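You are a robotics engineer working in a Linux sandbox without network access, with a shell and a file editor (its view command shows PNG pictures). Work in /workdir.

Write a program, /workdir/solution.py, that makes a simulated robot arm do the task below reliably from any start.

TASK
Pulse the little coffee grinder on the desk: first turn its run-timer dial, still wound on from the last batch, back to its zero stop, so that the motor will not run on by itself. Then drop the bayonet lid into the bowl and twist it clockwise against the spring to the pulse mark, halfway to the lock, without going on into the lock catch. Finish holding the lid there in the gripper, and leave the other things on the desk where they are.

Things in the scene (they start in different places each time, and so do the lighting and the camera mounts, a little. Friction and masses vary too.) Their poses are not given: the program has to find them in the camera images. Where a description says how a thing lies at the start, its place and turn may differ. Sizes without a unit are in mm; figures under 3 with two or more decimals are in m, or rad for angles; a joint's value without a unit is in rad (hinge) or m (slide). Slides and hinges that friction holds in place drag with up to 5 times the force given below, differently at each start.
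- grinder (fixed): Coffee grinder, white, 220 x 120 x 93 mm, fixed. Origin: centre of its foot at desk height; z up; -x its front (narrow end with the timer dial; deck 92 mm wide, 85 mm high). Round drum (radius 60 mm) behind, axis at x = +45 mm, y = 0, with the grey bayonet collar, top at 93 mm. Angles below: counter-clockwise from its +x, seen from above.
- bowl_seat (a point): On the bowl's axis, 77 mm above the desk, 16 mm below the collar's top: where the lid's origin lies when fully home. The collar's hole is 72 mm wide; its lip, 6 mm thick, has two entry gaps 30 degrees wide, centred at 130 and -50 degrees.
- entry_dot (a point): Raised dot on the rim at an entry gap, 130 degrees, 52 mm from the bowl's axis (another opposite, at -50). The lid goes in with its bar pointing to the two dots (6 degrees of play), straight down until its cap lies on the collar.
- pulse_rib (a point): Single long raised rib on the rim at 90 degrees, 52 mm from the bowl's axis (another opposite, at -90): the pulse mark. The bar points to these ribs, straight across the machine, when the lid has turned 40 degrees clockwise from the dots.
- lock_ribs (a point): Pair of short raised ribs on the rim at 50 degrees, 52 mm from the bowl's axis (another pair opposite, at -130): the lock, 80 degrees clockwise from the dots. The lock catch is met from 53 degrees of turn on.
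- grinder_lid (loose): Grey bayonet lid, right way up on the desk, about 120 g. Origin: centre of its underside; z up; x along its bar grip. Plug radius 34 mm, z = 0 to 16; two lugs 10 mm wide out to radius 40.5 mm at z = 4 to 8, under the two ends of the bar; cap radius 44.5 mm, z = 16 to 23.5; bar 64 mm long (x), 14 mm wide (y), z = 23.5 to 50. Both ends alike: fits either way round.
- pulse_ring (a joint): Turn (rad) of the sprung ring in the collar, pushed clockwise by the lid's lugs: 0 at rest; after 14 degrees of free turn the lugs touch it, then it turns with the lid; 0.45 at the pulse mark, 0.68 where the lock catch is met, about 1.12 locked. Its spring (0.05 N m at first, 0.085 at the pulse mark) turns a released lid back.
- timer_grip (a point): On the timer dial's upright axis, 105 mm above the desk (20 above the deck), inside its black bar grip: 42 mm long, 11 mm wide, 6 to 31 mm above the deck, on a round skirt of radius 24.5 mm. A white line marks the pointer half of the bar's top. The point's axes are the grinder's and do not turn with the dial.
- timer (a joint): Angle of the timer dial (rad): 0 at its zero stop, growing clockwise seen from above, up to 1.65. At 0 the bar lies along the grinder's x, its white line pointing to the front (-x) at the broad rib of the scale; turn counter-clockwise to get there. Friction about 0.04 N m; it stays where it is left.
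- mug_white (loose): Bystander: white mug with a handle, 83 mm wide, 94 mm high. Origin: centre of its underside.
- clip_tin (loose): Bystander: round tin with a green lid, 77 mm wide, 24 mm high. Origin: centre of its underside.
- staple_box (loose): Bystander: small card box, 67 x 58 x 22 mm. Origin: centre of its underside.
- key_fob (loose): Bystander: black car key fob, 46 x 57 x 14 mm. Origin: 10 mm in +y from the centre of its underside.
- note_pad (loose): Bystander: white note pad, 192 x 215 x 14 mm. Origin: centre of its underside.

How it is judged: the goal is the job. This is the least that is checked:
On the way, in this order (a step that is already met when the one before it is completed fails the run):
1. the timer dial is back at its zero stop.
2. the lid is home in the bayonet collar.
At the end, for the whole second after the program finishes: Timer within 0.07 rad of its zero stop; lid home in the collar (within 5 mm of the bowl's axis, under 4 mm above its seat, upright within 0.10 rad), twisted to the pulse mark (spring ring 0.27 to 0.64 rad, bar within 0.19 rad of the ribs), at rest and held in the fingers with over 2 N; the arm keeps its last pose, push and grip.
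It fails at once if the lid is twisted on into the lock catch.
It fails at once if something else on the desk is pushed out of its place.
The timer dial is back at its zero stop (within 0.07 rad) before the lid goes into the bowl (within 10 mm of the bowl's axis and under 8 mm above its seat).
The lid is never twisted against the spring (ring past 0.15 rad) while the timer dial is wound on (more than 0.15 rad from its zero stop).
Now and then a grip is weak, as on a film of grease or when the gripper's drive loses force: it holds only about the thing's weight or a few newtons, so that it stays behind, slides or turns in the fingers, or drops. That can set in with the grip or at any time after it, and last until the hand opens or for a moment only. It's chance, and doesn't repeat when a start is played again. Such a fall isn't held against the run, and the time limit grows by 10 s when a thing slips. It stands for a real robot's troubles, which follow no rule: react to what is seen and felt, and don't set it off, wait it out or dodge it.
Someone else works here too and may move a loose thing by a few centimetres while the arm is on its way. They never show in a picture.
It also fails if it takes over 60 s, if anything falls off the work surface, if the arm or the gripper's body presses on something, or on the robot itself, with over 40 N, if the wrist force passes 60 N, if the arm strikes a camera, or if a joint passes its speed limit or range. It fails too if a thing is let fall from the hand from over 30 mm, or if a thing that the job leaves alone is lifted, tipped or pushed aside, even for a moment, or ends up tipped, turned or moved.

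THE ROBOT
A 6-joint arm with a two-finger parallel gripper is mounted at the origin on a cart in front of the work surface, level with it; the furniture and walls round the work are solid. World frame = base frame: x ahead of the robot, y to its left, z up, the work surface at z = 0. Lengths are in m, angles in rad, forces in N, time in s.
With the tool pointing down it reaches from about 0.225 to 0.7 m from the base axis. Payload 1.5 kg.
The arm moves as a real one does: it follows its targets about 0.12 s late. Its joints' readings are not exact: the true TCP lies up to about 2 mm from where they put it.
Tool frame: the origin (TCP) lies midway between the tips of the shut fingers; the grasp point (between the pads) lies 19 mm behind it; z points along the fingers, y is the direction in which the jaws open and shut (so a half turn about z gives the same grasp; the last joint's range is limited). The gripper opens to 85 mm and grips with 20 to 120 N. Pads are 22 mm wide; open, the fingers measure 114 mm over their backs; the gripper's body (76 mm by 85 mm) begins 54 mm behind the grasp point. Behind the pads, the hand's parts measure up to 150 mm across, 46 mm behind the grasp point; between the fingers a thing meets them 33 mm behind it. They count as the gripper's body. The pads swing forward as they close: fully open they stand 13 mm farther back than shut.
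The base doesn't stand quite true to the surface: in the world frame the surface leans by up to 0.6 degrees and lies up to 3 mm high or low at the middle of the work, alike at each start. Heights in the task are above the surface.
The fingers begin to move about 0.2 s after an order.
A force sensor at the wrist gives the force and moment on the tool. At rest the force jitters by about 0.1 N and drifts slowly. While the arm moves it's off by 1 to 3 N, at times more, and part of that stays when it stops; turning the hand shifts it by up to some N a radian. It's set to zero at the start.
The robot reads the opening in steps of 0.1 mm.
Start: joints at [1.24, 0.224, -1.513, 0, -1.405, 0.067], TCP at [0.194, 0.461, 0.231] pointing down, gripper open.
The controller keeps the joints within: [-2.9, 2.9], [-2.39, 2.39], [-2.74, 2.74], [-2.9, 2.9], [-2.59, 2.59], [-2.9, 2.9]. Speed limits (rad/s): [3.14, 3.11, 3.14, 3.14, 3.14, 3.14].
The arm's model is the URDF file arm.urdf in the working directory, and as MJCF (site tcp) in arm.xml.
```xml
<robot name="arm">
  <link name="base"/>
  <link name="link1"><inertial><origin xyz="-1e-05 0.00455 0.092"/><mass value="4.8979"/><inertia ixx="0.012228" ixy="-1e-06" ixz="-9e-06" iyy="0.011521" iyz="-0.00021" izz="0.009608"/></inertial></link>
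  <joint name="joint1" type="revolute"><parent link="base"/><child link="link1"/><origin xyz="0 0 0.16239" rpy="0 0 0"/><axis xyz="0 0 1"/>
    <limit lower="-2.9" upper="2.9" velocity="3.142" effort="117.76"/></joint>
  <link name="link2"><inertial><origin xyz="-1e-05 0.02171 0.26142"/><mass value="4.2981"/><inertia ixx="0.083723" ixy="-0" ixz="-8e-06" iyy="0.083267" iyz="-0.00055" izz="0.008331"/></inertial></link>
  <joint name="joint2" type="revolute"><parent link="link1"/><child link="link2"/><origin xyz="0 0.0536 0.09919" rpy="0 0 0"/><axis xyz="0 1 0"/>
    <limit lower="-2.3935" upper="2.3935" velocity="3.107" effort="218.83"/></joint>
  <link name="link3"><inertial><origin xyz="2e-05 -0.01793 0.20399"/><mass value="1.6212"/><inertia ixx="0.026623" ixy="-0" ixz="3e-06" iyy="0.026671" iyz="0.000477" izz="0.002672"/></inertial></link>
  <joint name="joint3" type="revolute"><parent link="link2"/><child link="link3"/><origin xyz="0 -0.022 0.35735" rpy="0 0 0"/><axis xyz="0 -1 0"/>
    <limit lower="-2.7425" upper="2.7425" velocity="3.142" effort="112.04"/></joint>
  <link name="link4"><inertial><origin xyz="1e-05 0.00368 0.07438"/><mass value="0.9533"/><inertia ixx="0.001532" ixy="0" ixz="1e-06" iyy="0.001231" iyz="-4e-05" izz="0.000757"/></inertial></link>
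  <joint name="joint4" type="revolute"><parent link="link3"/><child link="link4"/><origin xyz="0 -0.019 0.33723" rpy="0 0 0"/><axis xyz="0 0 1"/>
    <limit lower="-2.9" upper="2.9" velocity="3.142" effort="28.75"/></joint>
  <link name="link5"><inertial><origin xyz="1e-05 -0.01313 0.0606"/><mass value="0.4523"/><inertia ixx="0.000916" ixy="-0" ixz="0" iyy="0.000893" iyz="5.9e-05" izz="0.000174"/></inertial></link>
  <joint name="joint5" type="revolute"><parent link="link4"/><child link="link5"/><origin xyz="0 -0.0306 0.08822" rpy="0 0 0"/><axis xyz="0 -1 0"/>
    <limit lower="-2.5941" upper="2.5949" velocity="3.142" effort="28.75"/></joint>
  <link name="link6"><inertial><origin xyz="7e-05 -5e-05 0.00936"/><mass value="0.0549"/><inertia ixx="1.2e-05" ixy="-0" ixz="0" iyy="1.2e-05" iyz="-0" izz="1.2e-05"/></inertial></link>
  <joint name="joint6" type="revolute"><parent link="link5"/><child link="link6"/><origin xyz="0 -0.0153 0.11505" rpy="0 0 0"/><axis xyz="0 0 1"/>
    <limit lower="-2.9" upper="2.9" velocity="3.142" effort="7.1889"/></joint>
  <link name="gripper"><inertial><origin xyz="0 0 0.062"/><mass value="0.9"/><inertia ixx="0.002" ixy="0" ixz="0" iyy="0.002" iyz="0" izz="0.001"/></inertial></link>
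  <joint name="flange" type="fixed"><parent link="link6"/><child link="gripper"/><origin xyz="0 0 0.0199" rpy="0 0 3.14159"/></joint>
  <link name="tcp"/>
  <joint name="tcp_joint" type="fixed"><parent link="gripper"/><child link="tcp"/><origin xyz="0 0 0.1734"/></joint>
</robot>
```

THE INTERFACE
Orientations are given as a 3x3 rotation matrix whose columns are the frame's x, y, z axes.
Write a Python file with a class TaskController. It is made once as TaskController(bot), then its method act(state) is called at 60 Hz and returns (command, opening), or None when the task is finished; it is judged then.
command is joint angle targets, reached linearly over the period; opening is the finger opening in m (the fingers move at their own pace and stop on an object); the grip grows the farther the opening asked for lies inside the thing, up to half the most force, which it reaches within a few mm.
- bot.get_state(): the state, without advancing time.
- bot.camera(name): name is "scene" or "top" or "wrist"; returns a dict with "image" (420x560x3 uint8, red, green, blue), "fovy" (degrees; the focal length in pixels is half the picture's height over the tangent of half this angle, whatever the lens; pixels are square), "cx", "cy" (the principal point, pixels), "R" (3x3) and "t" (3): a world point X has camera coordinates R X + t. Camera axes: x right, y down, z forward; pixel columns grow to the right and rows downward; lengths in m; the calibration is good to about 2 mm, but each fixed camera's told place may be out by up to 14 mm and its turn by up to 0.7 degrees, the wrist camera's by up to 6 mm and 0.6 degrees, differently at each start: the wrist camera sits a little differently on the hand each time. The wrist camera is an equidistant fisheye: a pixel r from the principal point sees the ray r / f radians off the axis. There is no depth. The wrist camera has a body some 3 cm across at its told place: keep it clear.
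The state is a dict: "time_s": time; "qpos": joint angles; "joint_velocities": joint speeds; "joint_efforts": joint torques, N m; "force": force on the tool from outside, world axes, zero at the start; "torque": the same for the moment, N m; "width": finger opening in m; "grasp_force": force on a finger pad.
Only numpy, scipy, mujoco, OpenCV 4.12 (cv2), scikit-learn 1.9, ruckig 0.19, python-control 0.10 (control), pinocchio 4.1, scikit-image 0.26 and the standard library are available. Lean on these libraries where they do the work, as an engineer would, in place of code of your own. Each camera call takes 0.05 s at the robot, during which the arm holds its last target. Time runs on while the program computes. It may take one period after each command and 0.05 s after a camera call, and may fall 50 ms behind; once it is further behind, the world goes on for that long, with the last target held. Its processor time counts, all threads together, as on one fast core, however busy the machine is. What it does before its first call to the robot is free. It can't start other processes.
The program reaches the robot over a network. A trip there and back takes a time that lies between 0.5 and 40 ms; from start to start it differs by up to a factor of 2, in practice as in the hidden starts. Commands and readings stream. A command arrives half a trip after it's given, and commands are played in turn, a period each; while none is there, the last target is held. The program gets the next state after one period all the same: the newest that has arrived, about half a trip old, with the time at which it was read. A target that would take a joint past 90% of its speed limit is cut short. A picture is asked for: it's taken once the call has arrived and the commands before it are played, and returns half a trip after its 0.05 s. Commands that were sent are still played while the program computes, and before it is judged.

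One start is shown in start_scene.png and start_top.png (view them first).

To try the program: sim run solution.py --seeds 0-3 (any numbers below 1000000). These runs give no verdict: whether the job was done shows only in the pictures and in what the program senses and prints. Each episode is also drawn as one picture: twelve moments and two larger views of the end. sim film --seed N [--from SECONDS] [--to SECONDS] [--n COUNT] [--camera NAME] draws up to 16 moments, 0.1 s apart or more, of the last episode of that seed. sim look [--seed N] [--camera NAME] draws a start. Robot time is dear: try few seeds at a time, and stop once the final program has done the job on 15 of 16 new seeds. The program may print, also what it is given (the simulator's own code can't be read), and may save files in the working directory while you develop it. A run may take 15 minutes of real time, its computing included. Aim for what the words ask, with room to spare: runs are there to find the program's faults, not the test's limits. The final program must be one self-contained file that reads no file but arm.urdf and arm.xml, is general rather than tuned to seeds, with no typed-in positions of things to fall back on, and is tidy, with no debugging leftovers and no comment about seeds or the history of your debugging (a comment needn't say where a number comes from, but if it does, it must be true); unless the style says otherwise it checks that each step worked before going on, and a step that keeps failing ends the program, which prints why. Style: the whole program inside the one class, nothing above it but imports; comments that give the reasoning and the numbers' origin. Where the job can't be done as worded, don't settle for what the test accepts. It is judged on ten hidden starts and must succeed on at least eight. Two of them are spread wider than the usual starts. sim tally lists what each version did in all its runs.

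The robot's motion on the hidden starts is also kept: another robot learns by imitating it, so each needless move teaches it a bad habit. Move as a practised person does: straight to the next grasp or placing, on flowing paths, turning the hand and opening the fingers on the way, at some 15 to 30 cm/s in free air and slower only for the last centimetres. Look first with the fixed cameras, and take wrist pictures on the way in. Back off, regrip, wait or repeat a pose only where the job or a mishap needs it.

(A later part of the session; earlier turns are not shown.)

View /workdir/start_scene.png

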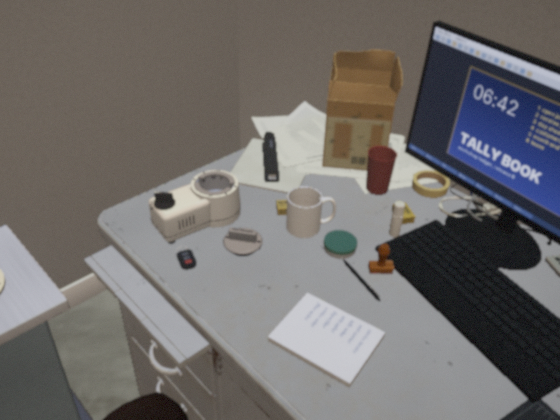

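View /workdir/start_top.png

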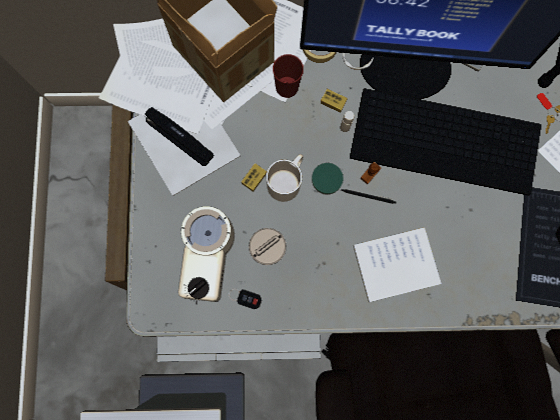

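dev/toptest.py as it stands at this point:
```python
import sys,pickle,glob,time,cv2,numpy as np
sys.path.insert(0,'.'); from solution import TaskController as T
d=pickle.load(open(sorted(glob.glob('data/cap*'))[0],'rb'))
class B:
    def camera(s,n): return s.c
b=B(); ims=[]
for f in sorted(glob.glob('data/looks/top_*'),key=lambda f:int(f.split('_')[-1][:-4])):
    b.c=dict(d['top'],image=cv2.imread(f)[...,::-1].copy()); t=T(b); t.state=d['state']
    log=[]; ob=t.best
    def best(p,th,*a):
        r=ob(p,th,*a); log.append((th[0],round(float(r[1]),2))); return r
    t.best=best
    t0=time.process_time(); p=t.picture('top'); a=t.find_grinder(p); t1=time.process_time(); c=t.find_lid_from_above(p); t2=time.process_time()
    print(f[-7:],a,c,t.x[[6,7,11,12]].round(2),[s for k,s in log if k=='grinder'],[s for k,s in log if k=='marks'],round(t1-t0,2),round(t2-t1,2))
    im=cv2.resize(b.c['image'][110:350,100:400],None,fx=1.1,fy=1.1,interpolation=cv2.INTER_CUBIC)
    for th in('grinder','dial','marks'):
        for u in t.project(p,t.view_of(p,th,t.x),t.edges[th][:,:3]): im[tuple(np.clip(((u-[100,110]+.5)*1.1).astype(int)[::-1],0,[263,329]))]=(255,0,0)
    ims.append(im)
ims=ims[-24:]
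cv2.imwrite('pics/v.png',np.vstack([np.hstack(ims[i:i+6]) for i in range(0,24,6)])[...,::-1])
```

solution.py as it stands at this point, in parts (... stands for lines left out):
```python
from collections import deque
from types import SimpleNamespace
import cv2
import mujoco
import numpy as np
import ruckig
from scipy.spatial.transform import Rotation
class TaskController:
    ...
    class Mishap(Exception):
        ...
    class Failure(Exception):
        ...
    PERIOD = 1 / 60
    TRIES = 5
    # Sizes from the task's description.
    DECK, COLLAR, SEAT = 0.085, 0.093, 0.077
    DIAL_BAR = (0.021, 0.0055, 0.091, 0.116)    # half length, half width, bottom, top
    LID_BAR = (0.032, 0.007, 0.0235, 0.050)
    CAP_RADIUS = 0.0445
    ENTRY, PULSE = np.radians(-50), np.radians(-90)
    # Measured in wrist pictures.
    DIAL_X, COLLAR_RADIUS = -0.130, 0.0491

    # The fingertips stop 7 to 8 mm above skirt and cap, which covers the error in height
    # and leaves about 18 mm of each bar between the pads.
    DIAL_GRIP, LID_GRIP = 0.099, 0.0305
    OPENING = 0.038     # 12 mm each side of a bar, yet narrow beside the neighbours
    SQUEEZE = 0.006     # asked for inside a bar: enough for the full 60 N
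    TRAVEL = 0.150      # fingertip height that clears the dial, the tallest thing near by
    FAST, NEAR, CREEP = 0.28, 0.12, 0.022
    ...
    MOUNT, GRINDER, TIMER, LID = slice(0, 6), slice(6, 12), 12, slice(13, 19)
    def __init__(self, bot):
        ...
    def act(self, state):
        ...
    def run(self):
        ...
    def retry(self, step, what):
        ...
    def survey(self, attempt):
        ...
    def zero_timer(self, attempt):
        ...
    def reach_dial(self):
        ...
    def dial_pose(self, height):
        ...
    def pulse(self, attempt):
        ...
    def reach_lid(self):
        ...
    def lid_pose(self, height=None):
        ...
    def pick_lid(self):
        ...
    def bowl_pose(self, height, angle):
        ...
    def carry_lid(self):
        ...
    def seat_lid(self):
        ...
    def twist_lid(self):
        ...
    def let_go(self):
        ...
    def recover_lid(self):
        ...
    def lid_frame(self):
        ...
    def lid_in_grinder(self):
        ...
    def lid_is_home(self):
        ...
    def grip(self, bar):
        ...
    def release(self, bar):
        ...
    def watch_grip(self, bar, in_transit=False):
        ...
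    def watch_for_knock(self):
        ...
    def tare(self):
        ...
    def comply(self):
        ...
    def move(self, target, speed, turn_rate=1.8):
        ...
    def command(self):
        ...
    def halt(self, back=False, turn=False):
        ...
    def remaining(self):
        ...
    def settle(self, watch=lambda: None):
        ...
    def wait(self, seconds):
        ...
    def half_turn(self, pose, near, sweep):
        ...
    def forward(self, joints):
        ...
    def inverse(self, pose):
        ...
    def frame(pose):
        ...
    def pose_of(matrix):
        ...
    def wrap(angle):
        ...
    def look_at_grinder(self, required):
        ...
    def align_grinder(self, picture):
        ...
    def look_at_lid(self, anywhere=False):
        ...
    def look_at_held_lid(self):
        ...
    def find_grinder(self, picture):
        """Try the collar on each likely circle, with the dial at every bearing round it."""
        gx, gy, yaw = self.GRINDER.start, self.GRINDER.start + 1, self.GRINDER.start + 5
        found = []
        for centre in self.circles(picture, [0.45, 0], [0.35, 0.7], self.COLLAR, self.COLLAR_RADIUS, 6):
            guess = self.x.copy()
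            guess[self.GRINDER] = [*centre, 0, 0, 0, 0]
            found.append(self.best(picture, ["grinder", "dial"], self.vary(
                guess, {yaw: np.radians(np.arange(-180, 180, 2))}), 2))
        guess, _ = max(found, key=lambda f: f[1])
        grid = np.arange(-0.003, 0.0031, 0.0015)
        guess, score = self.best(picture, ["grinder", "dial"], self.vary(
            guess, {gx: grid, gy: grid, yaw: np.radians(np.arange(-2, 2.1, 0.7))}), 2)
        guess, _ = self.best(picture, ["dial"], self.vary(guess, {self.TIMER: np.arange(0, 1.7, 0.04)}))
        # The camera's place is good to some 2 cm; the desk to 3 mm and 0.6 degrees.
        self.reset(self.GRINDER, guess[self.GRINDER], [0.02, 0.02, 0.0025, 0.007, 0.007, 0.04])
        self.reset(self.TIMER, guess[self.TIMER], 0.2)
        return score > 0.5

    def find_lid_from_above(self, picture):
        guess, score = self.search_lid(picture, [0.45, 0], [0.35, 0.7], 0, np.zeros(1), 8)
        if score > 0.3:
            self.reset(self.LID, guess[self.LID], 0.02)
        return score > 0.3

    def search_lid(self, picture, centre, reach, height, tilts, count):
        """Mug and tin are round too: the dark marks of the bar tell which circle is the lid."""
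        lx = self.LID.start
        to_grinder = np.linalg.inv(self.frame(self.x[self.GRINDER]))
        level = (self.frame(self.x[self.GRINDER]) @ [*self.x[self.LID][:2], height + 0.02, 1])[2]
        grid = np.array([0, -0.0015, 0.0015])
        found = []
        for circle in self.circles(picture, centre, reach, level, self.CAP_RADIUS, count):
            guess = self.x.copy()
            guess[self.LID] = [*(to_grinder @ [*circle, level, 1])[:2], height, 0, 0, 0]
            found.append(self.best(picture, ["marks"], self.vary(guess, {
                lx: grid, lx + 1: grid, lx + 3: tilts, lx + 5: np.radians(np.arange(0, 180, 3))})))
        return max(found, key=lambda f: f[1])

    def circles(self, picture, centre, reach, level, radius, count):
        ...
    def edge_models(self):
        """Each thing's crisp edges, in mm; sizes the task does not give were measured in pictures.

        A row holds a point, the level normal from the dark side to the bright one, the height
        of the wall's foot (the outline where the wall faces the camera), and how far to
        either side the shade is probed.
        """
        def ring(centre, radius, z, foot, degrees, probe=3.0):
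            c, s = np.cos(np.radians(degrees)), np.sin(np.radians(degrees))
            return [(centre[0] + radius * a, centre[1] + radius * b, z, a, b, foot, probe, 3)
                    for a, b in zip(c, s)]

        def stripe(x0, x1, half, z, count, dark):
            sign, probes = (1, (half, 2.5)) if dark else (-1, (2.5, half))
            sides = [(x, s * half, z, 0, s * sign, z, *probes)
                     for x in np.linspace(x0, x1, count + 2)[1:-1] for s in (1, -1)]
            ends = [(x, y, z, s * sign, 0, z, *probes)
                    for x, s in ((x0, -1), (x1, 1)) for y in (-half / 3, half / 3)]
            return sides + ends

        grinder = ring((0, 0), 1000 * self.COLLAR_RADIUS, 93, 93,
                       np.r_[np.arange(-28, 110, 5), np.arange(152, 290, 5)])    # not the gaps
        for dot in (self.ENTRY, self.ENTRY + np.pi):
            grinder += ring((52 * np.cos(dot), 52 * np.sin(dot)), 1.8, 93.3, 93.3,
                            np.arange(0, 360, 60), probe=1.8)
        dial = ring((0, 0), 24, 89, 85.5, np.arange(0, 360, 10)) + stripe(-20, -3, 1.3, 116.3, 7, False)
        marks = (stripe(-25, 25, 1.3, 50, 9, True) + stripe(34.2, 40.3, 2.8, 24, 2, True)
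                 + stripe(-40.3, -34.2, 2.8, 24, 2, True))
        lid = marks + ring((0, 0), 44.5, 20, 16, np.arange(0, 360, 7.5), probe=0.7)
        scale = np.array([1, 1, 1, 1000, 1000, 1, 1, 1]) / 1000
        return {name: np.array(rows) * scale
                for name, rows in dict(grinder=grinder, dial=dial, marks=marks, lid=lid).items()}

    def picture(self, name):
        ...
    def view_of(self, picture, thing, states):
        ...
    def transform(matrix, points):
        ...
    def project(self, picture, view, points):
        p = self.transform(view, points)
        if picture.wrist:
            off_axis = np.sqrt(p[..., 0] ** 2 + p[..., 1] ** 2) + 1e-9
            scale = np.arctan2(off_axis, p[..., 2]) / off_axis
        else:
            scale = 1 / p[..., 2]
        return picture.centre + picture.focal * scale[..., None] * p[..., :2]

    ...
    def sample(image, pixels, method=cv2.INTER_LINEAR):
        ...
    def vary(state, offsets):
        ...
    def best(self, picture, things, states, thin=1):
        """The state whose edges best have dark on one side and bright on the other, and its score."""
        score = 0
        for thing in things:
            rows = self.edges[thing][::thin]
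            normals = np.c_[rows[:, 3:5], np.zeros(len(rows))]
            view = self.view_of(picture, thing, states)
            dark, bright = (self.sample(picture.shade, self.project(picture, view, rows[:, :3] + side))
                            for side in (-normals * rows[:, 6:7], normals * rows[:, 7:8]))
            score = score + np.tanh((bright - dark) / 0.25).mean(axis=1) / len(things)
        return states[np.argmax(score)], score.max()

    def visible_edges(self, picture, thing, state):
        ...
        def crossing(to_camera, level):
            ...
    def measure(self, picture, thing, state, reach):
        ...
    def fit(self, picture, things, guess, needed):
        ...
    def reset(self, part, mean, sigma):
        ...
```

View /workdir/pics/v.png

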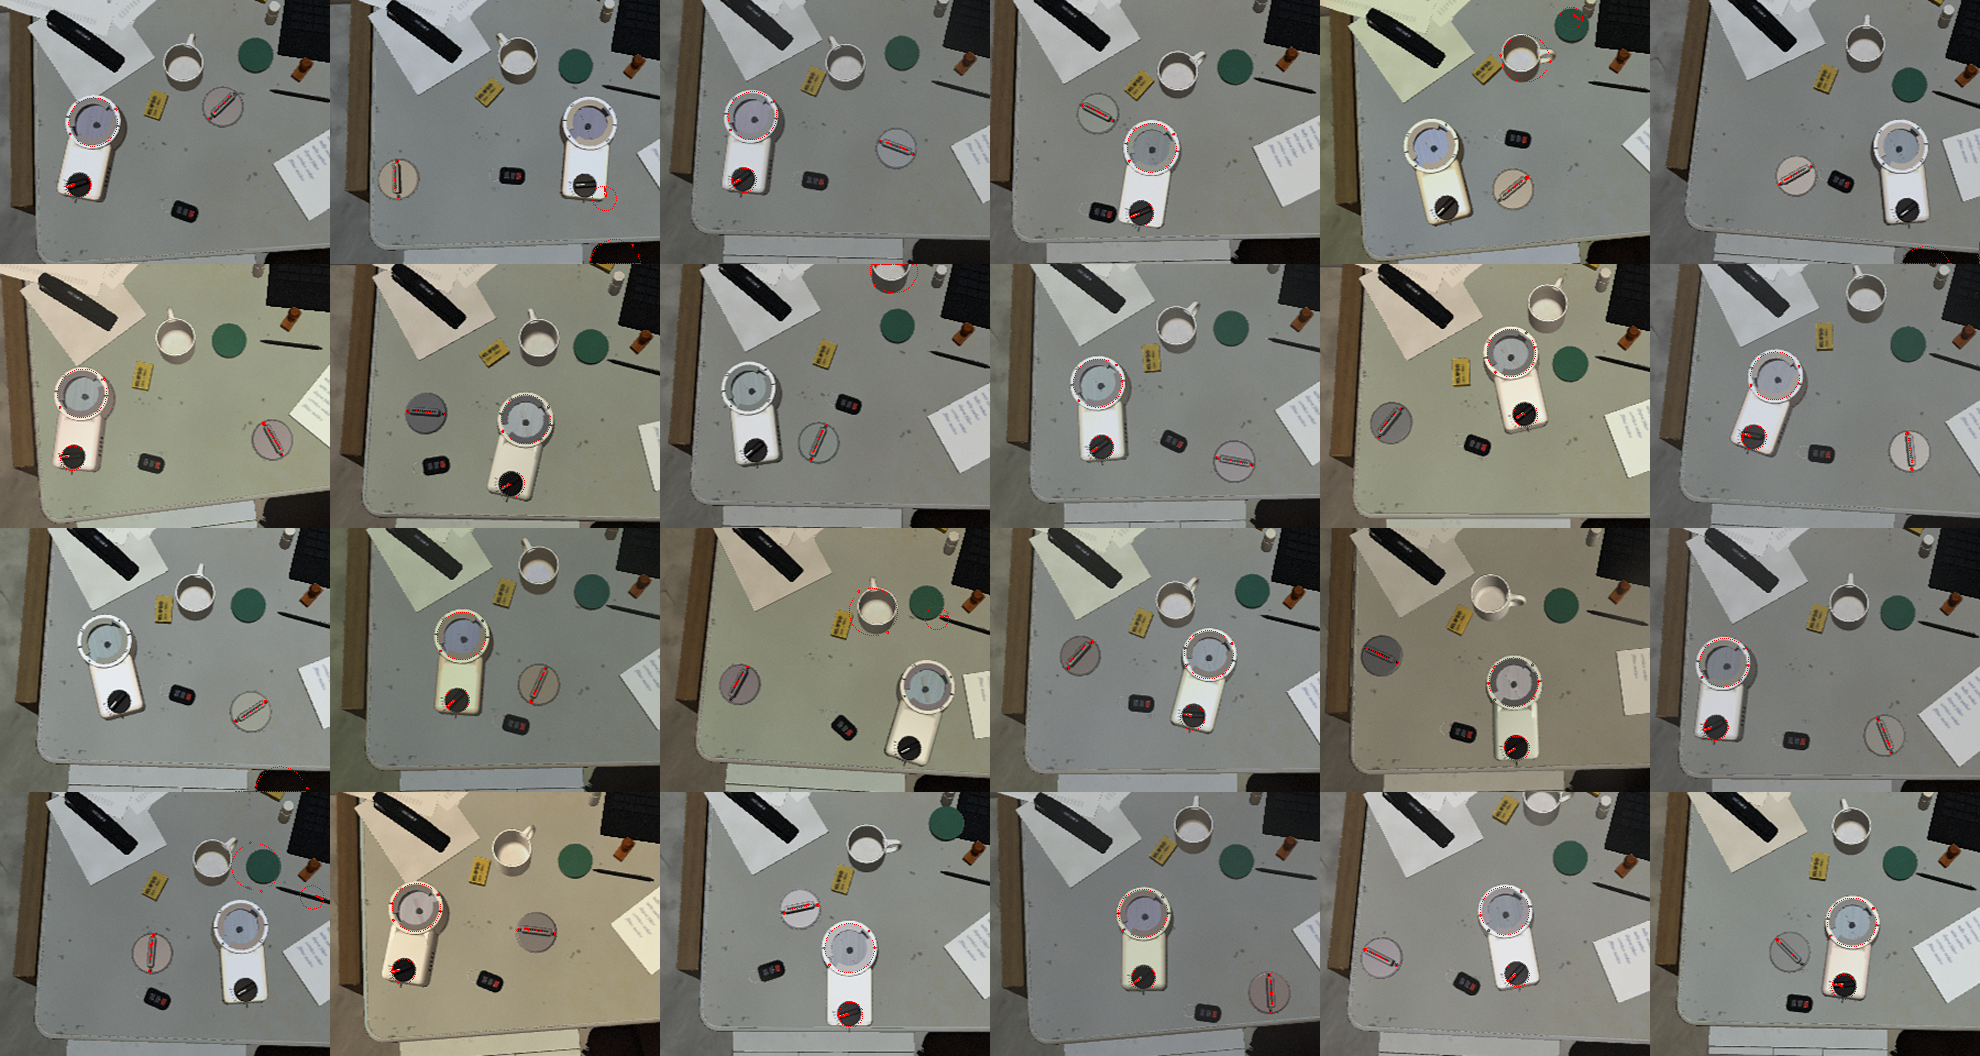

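```bash
cd /workdir; python - <<'E'
s=open('solution.py').read()
a=s.index('        """Try the collar on each likely circle'); b=s.index('        guess, _ = max(found, key=lambda f: f[1])\n        grid = np.arange(-0.003')
s=s[:a]+'''        """Try the dial on each likely circle, with the collar at every bearing round it."""
        gx, gy, yaw = self.GRINDER.start, self.GRINDER.start + 1, self.GRINDER.start + 5
        bearings = np.radians(np.arange(-180, 180, 1.5))
        found = []
        for dial in self.circles(picture, *self.WORKSPACE, self.DIAL_BAR[2], self.SKIRT_RADIUS, 6):
            states = self.vary(np.zeros_like(self.x), {yaw: bearings})
            states[:, [gx, gy]] = dial - self.DIAL_X * np.c_[np.cos(bearings), np.sin(bearings)]
            found.append(self.best(picture, ["grinder", "dial"], states, 2))
'''+s[b:]
s=s.replace('picture, [0.45, 0], [0.35, 0.7], 0, np.zeros(1), 8)','picture, *self.WORKSPACE, 0, np.zeros(1), 5)')
s=s.replace('DIAL_X, COLLAR_RADIUS = -0.130, 0.0491','DIAL_X, SKIRT_RADIUS = -0.130, 0.024\n    WORKSPACE = (0.46, 0), (0.28, 0.62)     # centre and half sizes of what the arm can reach')
s=s.replace('1000 * self.COLLAR_RADIUS','49.1').replace('ring((0, 0), 24, 89','ring((0, 0), 1000 * self.SKIRT_RADIUS, 89')
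s=s.replace('np.tanh((bright - dark) / 0.25)','np.tanh((bright - dark) / 0.15)')
s=s.replace('''        p = self.transform(view, points)
''','''        p = self.transform(view, points)
''')
s=s.replace('''            found.append(self.best(picture, ["marks"], self.vary(guess, {
                lx: grid, lx + 1: grid, lx + 3: tilts, lx + 5: np.radians(np.arange(0, 180, 3))})))
''','''            guess, _ = self.best(picture, ["marks"], self.vary(guess, {
                lx: grid, lx + 1: grid, lx + 3: tilts, lx + 5: np.radians(np.arange(0, 180, 5))}))
            found.append(self.best(picture, ["marks"], self.vary(guess, {
                lx: grid / 2, lx + 1: grid / 2, lx + 5: np.radians(np.arange(-4, 5, 1))})))
''').replace("grid = np.array([0, -0.0015, 0.0015])","grid = np.array([0, -0.002, 0.002])")
open('solution.py','w').write(s)
E
for s in $(seq 28 51); do p=$(sim look --seed $s --camera top | awk '{print $2}'); mv $p data/looks/top_$s.png; done
sed -i "s/if k=='marks'\]/if k=='marks'][1::2]/" dev/toptest.py; python dev/toptest.py
```

View /workdir/pics/v.png

```text
p_4.png True True [ 0.54 -0.07 -0.19  1.24] [0.7, -0.07, 0.46, 0.09, 0.44, 0.3, 0.79] [0.2, 1.0, 0.23, 0.28, 0.26] 0.19 0.14
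p_5.png True True [ 0.39 -0.52 -1.7   0.  ] [0.54, -0.05, 0.39, 0.12, 0.14, 0.23, 0.54] [0.31, 0.99, 0.25, 0.32, 0.43] 0.14 0.13
p_6.png True True [ 0.55 -0.06 -0.1   1.12] [0.54, -0.07, 0.44, 0.32, 0.31, 0.32, 0.73] [0.37, 0.99, 0.26, 0.32, 0.22] 0.14 0.13
p_7.png True True [ 0.49 -0.2  -0.14  1.04] [0.8, 0.33, -0.02, 0.14, -0.04, 0.19, 0.82] [0.27, 0.97, 0.26, 0.3, 0.32] 0.14 0.13
p_8.png True True [ 0.44 -0.25 -0.99  0.  ] [0.49, -0.11, 0.39, 0.17, 0.11, 0.21, 0.53] [0.99, 0.29, 0.24, 0.35, 0.4] 0.14 0.13
p_9.png True True [ 0.43 -0.5  -0.97  0.08] [0.53, -0.03, 0.38, 0.26, 0.36, 0.23, 0.53] [0.29, 1.0, 0.4, 0.26, 0.3] 0.13 0.14
_10.png True True [ 0.39 -0.16 -1.62  0.  ] [0.5, -0.11, 0.42, 0.04, 0.25, 0.2, 0.53] [0.99, 0.33, 0.22, 0.34, 0.35] 0.14 0.13
_11.png True True [ 0.47 -0.27 -0.23  0.84] [0.87, -0.11, 0.4, 0.09, 0.09, 0.22, 0.88] [1.0, 0.28, 0.28, 0.26, 0.29] 0.14 0.14
_12.png True True [0.33 0.03 2.25 0.  ] [0.5, 0.46, 0.04, 0.22, 0.19, 0.32, 0.51] [0.97, 0.37, 0.35, 0.25, 0.27] 0.14 0.13
_13.png True True [ 0.55 -0.1   0.07  1.12] [0.83, -0.09, 0.4, -0.02, 0.22, 0.09, 0.84] [0.98, 0.26, 0.28, 0.28, 0.3] 0.14 0.13
_14.png True True [ 0.56 -0.39 -0.87  0.  ] [0.64, -0.02, 0.4, 0.0, 0.11, 0.25, 0.64] [0.99, 0.34, 0.21, 0.38, 0.35] 0.13 0.13
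_15.png True True [ 0.56 -0.13 -0.34  1.52] [0.66, -0.07, 0.39, 0.27, 0.23, 0.29, 0.77] [0.84, 0.27, 0.38, 0.3, 0.33] 0.18 0.13
_16.png True True [ 0.54 -0.21 -0.71  0.  ] [0.53, -0.09, 0.4, 0.27, 0.06, 0.06, 0.54] [0.36, 1.0, 0.25, 0.46, 0.28] 0.13 0.14
_17.png True True [ 0.57 -0.15 -0.06  0.88] [0.79, -0.09, 0.35, 0.15, 0.07, 0.19, 0.82] [0.98, 0.29, 0.29, 0.28, 0.26] 0.14 0.13
_18.png True True [ 0.39 -0.5  -1.18  0.  ] [0.54, -0.16, 0.36, 0.09, 0.11, 0.25, 0.55] [0.99, 0.4, 0.24, 0.33, 0.31] 0.13 0.13
_19.png True True [ 0.42 -0.16  1.46  0.  ] [0.52, -0.05, 0.38, 0.23, 0.27, 0.26, 0.53] [0.97, 0.36, 0.28, 0.3, 0.39] 0.13 0.13
_20.png True True [ 0.43 -0.37 -0.89  0.  ] [0.52, 0.07, 0.41, 0.15, 0.15, 0.23, 0.53] [0.99, 0.24, 0.28, 0.17, 0.44] 0.13 0.14
_21.png True True [0.34 0.11 1.94 0.  ] [0.51, -0.13, 0.46, 0.33, 0.04, 0.26, 0.52] [0.98, 0.33, 0.27, 0.33, 0.22] 0.14 0.13
_22.png True True [ 0.44 -0.49 -1.14  0.  ] [0.54, -0.09, 0.4, 0.05, 0.17, 0.32, 0.55] [0.96, 0.22, 0.33, 0.27, 0.2] 0.14 0.13
_23.png True True [ 0.55 -0.05 -0.17  1.2 ] [0.59, -0.09, 0.41, 0.13, 0.03, 0.23, 0.81] [1.0, 0.36, 0.37, 0.26, 0.42] 0.13 0.14
_24.png True True [ 0.47 -0.26  0.    1.44] [0.7, -0.05, 0.38, 0.25, 0.06, 0.18, 0.71] [0.3, 0.99, 0.37, 0.31, 0.52] 0.14 0.13
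_25.png True True [ 0.49 -0.29 -0.94  0.  ] [0.53, -0.08, 0.34, 0.25, 0.17, 0.22, 0.53] [0.99, 0.41, 0.34, 0.31, 0.22] 0.14 0.13
_26.png True True [ 0.54 -0.25  0.17  1.2 ] [0.56, 0.41, 0.29, 0.28, 0.15, 0.3, 0.73] [0.98, 0.24, 0.25, 0.34, 0.42] 0.16 0.13
_27.png True True [ 0.39 -0.4  -1.62  0.  ] [0.55, -0.06, 0.4, 0.24, 0.16, 0.22, 0.58] [0.99, 0.44, 0.38, 0.38, 0.24] 0.14 0.13
_28.png True True [ 0.52 -0.15  0.07  1.12] [0.76, -0.12, 0.42, 0.1, 0.16, 0.19, 0.85] [0.98, 0.32, 0.34, 0.29, 0.28] 0.17 0.14
_29.png True True [ 0.55 -0.14 -0.16  1.24] [0.62, -0.07, 0.51, 0.19, 0.07, 0.05, 0.86] [0.99, 0.4, 0.42, 0.33, 0.26] 0.16 0.14
_30.png True True [ 0.57 -0.1   0.01  1.36] [0.49, -0.14, 0.36, 0.34, 0.12, 0.11, 0.67] [0.99, 0.32, 0.3, 0.26, 0.35] 0.16 0.13
_31.png True True [ 0.5  -0.37  0.23  1.16] [0.48, -0.1, 0.35, 0.1, 0.16, 0.15, 0.52] [0.95, 0.33, 0.34, 0.46, 0.34] 0.16 0.13
_32.png True True [ 0.48 -0.44 -0.93  0.12] [0.52, -0.07, 0.37, 0.14, 0.42, 0.25, 0.57] [0.32, 1.0, 0.32, 0.32, 0.26] 0.16 0.13
_33.png True True [ 0.42 -0.42 -1.39  0.  ] [0.52, -0.02, 0.43, 0.38, 0.25, 0.41, 0.52] [1.0, 0.36, 0.49, 0.32, 0.27] 0.16 0.13
_34.png True True [ 0.56 -0.11  0.11  1.52] [0.61, -0.05, 0.38, 0.2, 0.12, 0.34, 0.78] [0.99, 0.24, 0.28, 0.27, 0.23] 0.16 0.16
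_35.png True True [ 0.47 -0.23 -0.82  0.  ] [0.51, -0.09, 0.34, 0.08, 0.12, 0.16, 0.52] [0.99, 0.27, 0.29, 0.31, 0.27] 0.16 0.14
_36.png True True [ 0.5  -0.14 -0.63  0.  ] [0.57, -0.07, 0.42, 0.33, 0.41, 0.17, 0.59] [0.26, 0.37, 1.0, 0.22, 0.14] 0.12 0.13
_37.png True True [ 0.59 -0.22  0.11  0.88] [0.55, 0.43, 0.06, 0.05, 0.41, 0.17, 0.74] [1.0, 0.28, 0.24, 0.49, 0.23] 0.13 0.13
_38.png True True [ 0.53 -0.12 -0.03  1.2 ] [0.72, -0.07, 0.46, 0.14, 0.13, 0.35, 0.86] [0.99, 0.31, 0.25, 0.26, 0.29] 0.13 0.13
_39.png True True [ 0.57 -0.34  0.04  1.56] [0.67, 0.41, -0.04, 0.37, 0.15, 0.05, 0.81] [0.26, 1.0, 0.36, 0.31, 0.36] 0.13 0.11
_40.png True True [ 0.55 -0.09 -0.03  1.52] [0.73, -0.03, 0.33, 0.28, 0.24, 0.27, 0.8] [0.98, 0.22, 0.3, 0.28, 0.3] 0.11 0.12
_41.png True True [ 0.54 -0.38  0.03  1.04] [0.55, -0.1, 0.4, 0.36, 0.12, 0.19, 0.8] [0.99, 0.38, 0.28, 0.27, 0.27] 0.11 0.12
_42.png True True [ 0.48 -0.39 -0.27  1.2 ] [0.57, -0.09, 0.51, 0.26, 0.34, 0.23, 0.79] [0.21, 0.36, 0.98, 0.26, 0.34] 0.13 0.13
_43.png True True [0.38 0.12 1.8  0.  ] [0.5, -0.03, 0.42, 0.13, 0.11, 0.38, 0.5] [0.32, 1.0, 0.29, 0.36, 0.31] 0.12 0.11
_44.png True True [ 0.53 -0.43  0.16  1.08] [0.54, -0.09, 0.42, 0.23, 0.33, 0.37, 0.82] [1.0, 0.38, 0.36, 0.37, 0.24] 0.11 0.13
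_45.png True True [ 0.46 -0.23 -0.63  0.04] [0.62, -0.13, 0.48, 0.24, 0.12, 0.37, 0.65] [1.0, 0.34, 0.28, 0.31, 0.35] 0.13 0.13
_46.png True True [ 0.58 -0.14  0.08  1.4 ] [0.77, -0.06, 0.34, 0.15, 0.1, 0.14, 0.81] [1.0, 0.31, 0.44, 0.35, 0.31] 0.11 0.13
_47.png True True [ 0.56 -0.16  0.2   1.44] [0.77, -0.09, 0.33, 0.1, 0.37, 0.12, 0.82] [1.0, 0.25, 0.27, 0.36, 0.47] 0.13 0.13
_48.png True True [ 0.32 -0.05  2.27  0.04] [0.49, -0.05, 0.43, 0.16, 0.06, 0.33, 0.53] [1.0, 0.33, 0.31, 0.29, 0.38] 0.13 0.13
_49.png True True [ 0.51 -0.13 -0.04  1.4 ] [0.66, 0.41, 0.07, 0.16, 0.05, 0.35, 0.78] [0.99, 0.34, 0.33, 0.35, 0.36] 0.13 0.13
_50.png True True [ 0.57 -0.04  0.26  1.04] [0.57, -0.14, 0.38, 0.04, 0.09, 0.21, 0.8] [1.0, 0.34, 0.35, 0.34, 0.38] 0.13 0.13
_51.png True True [ 0.5  -0.33 -0.09  1.24] [0.64, -0.05, 0.37, 0.36, 0.12, 0.42, 0.75] [0.34, 0.34, 0.36, 1.0, 0.23] 0.13 0.13
```

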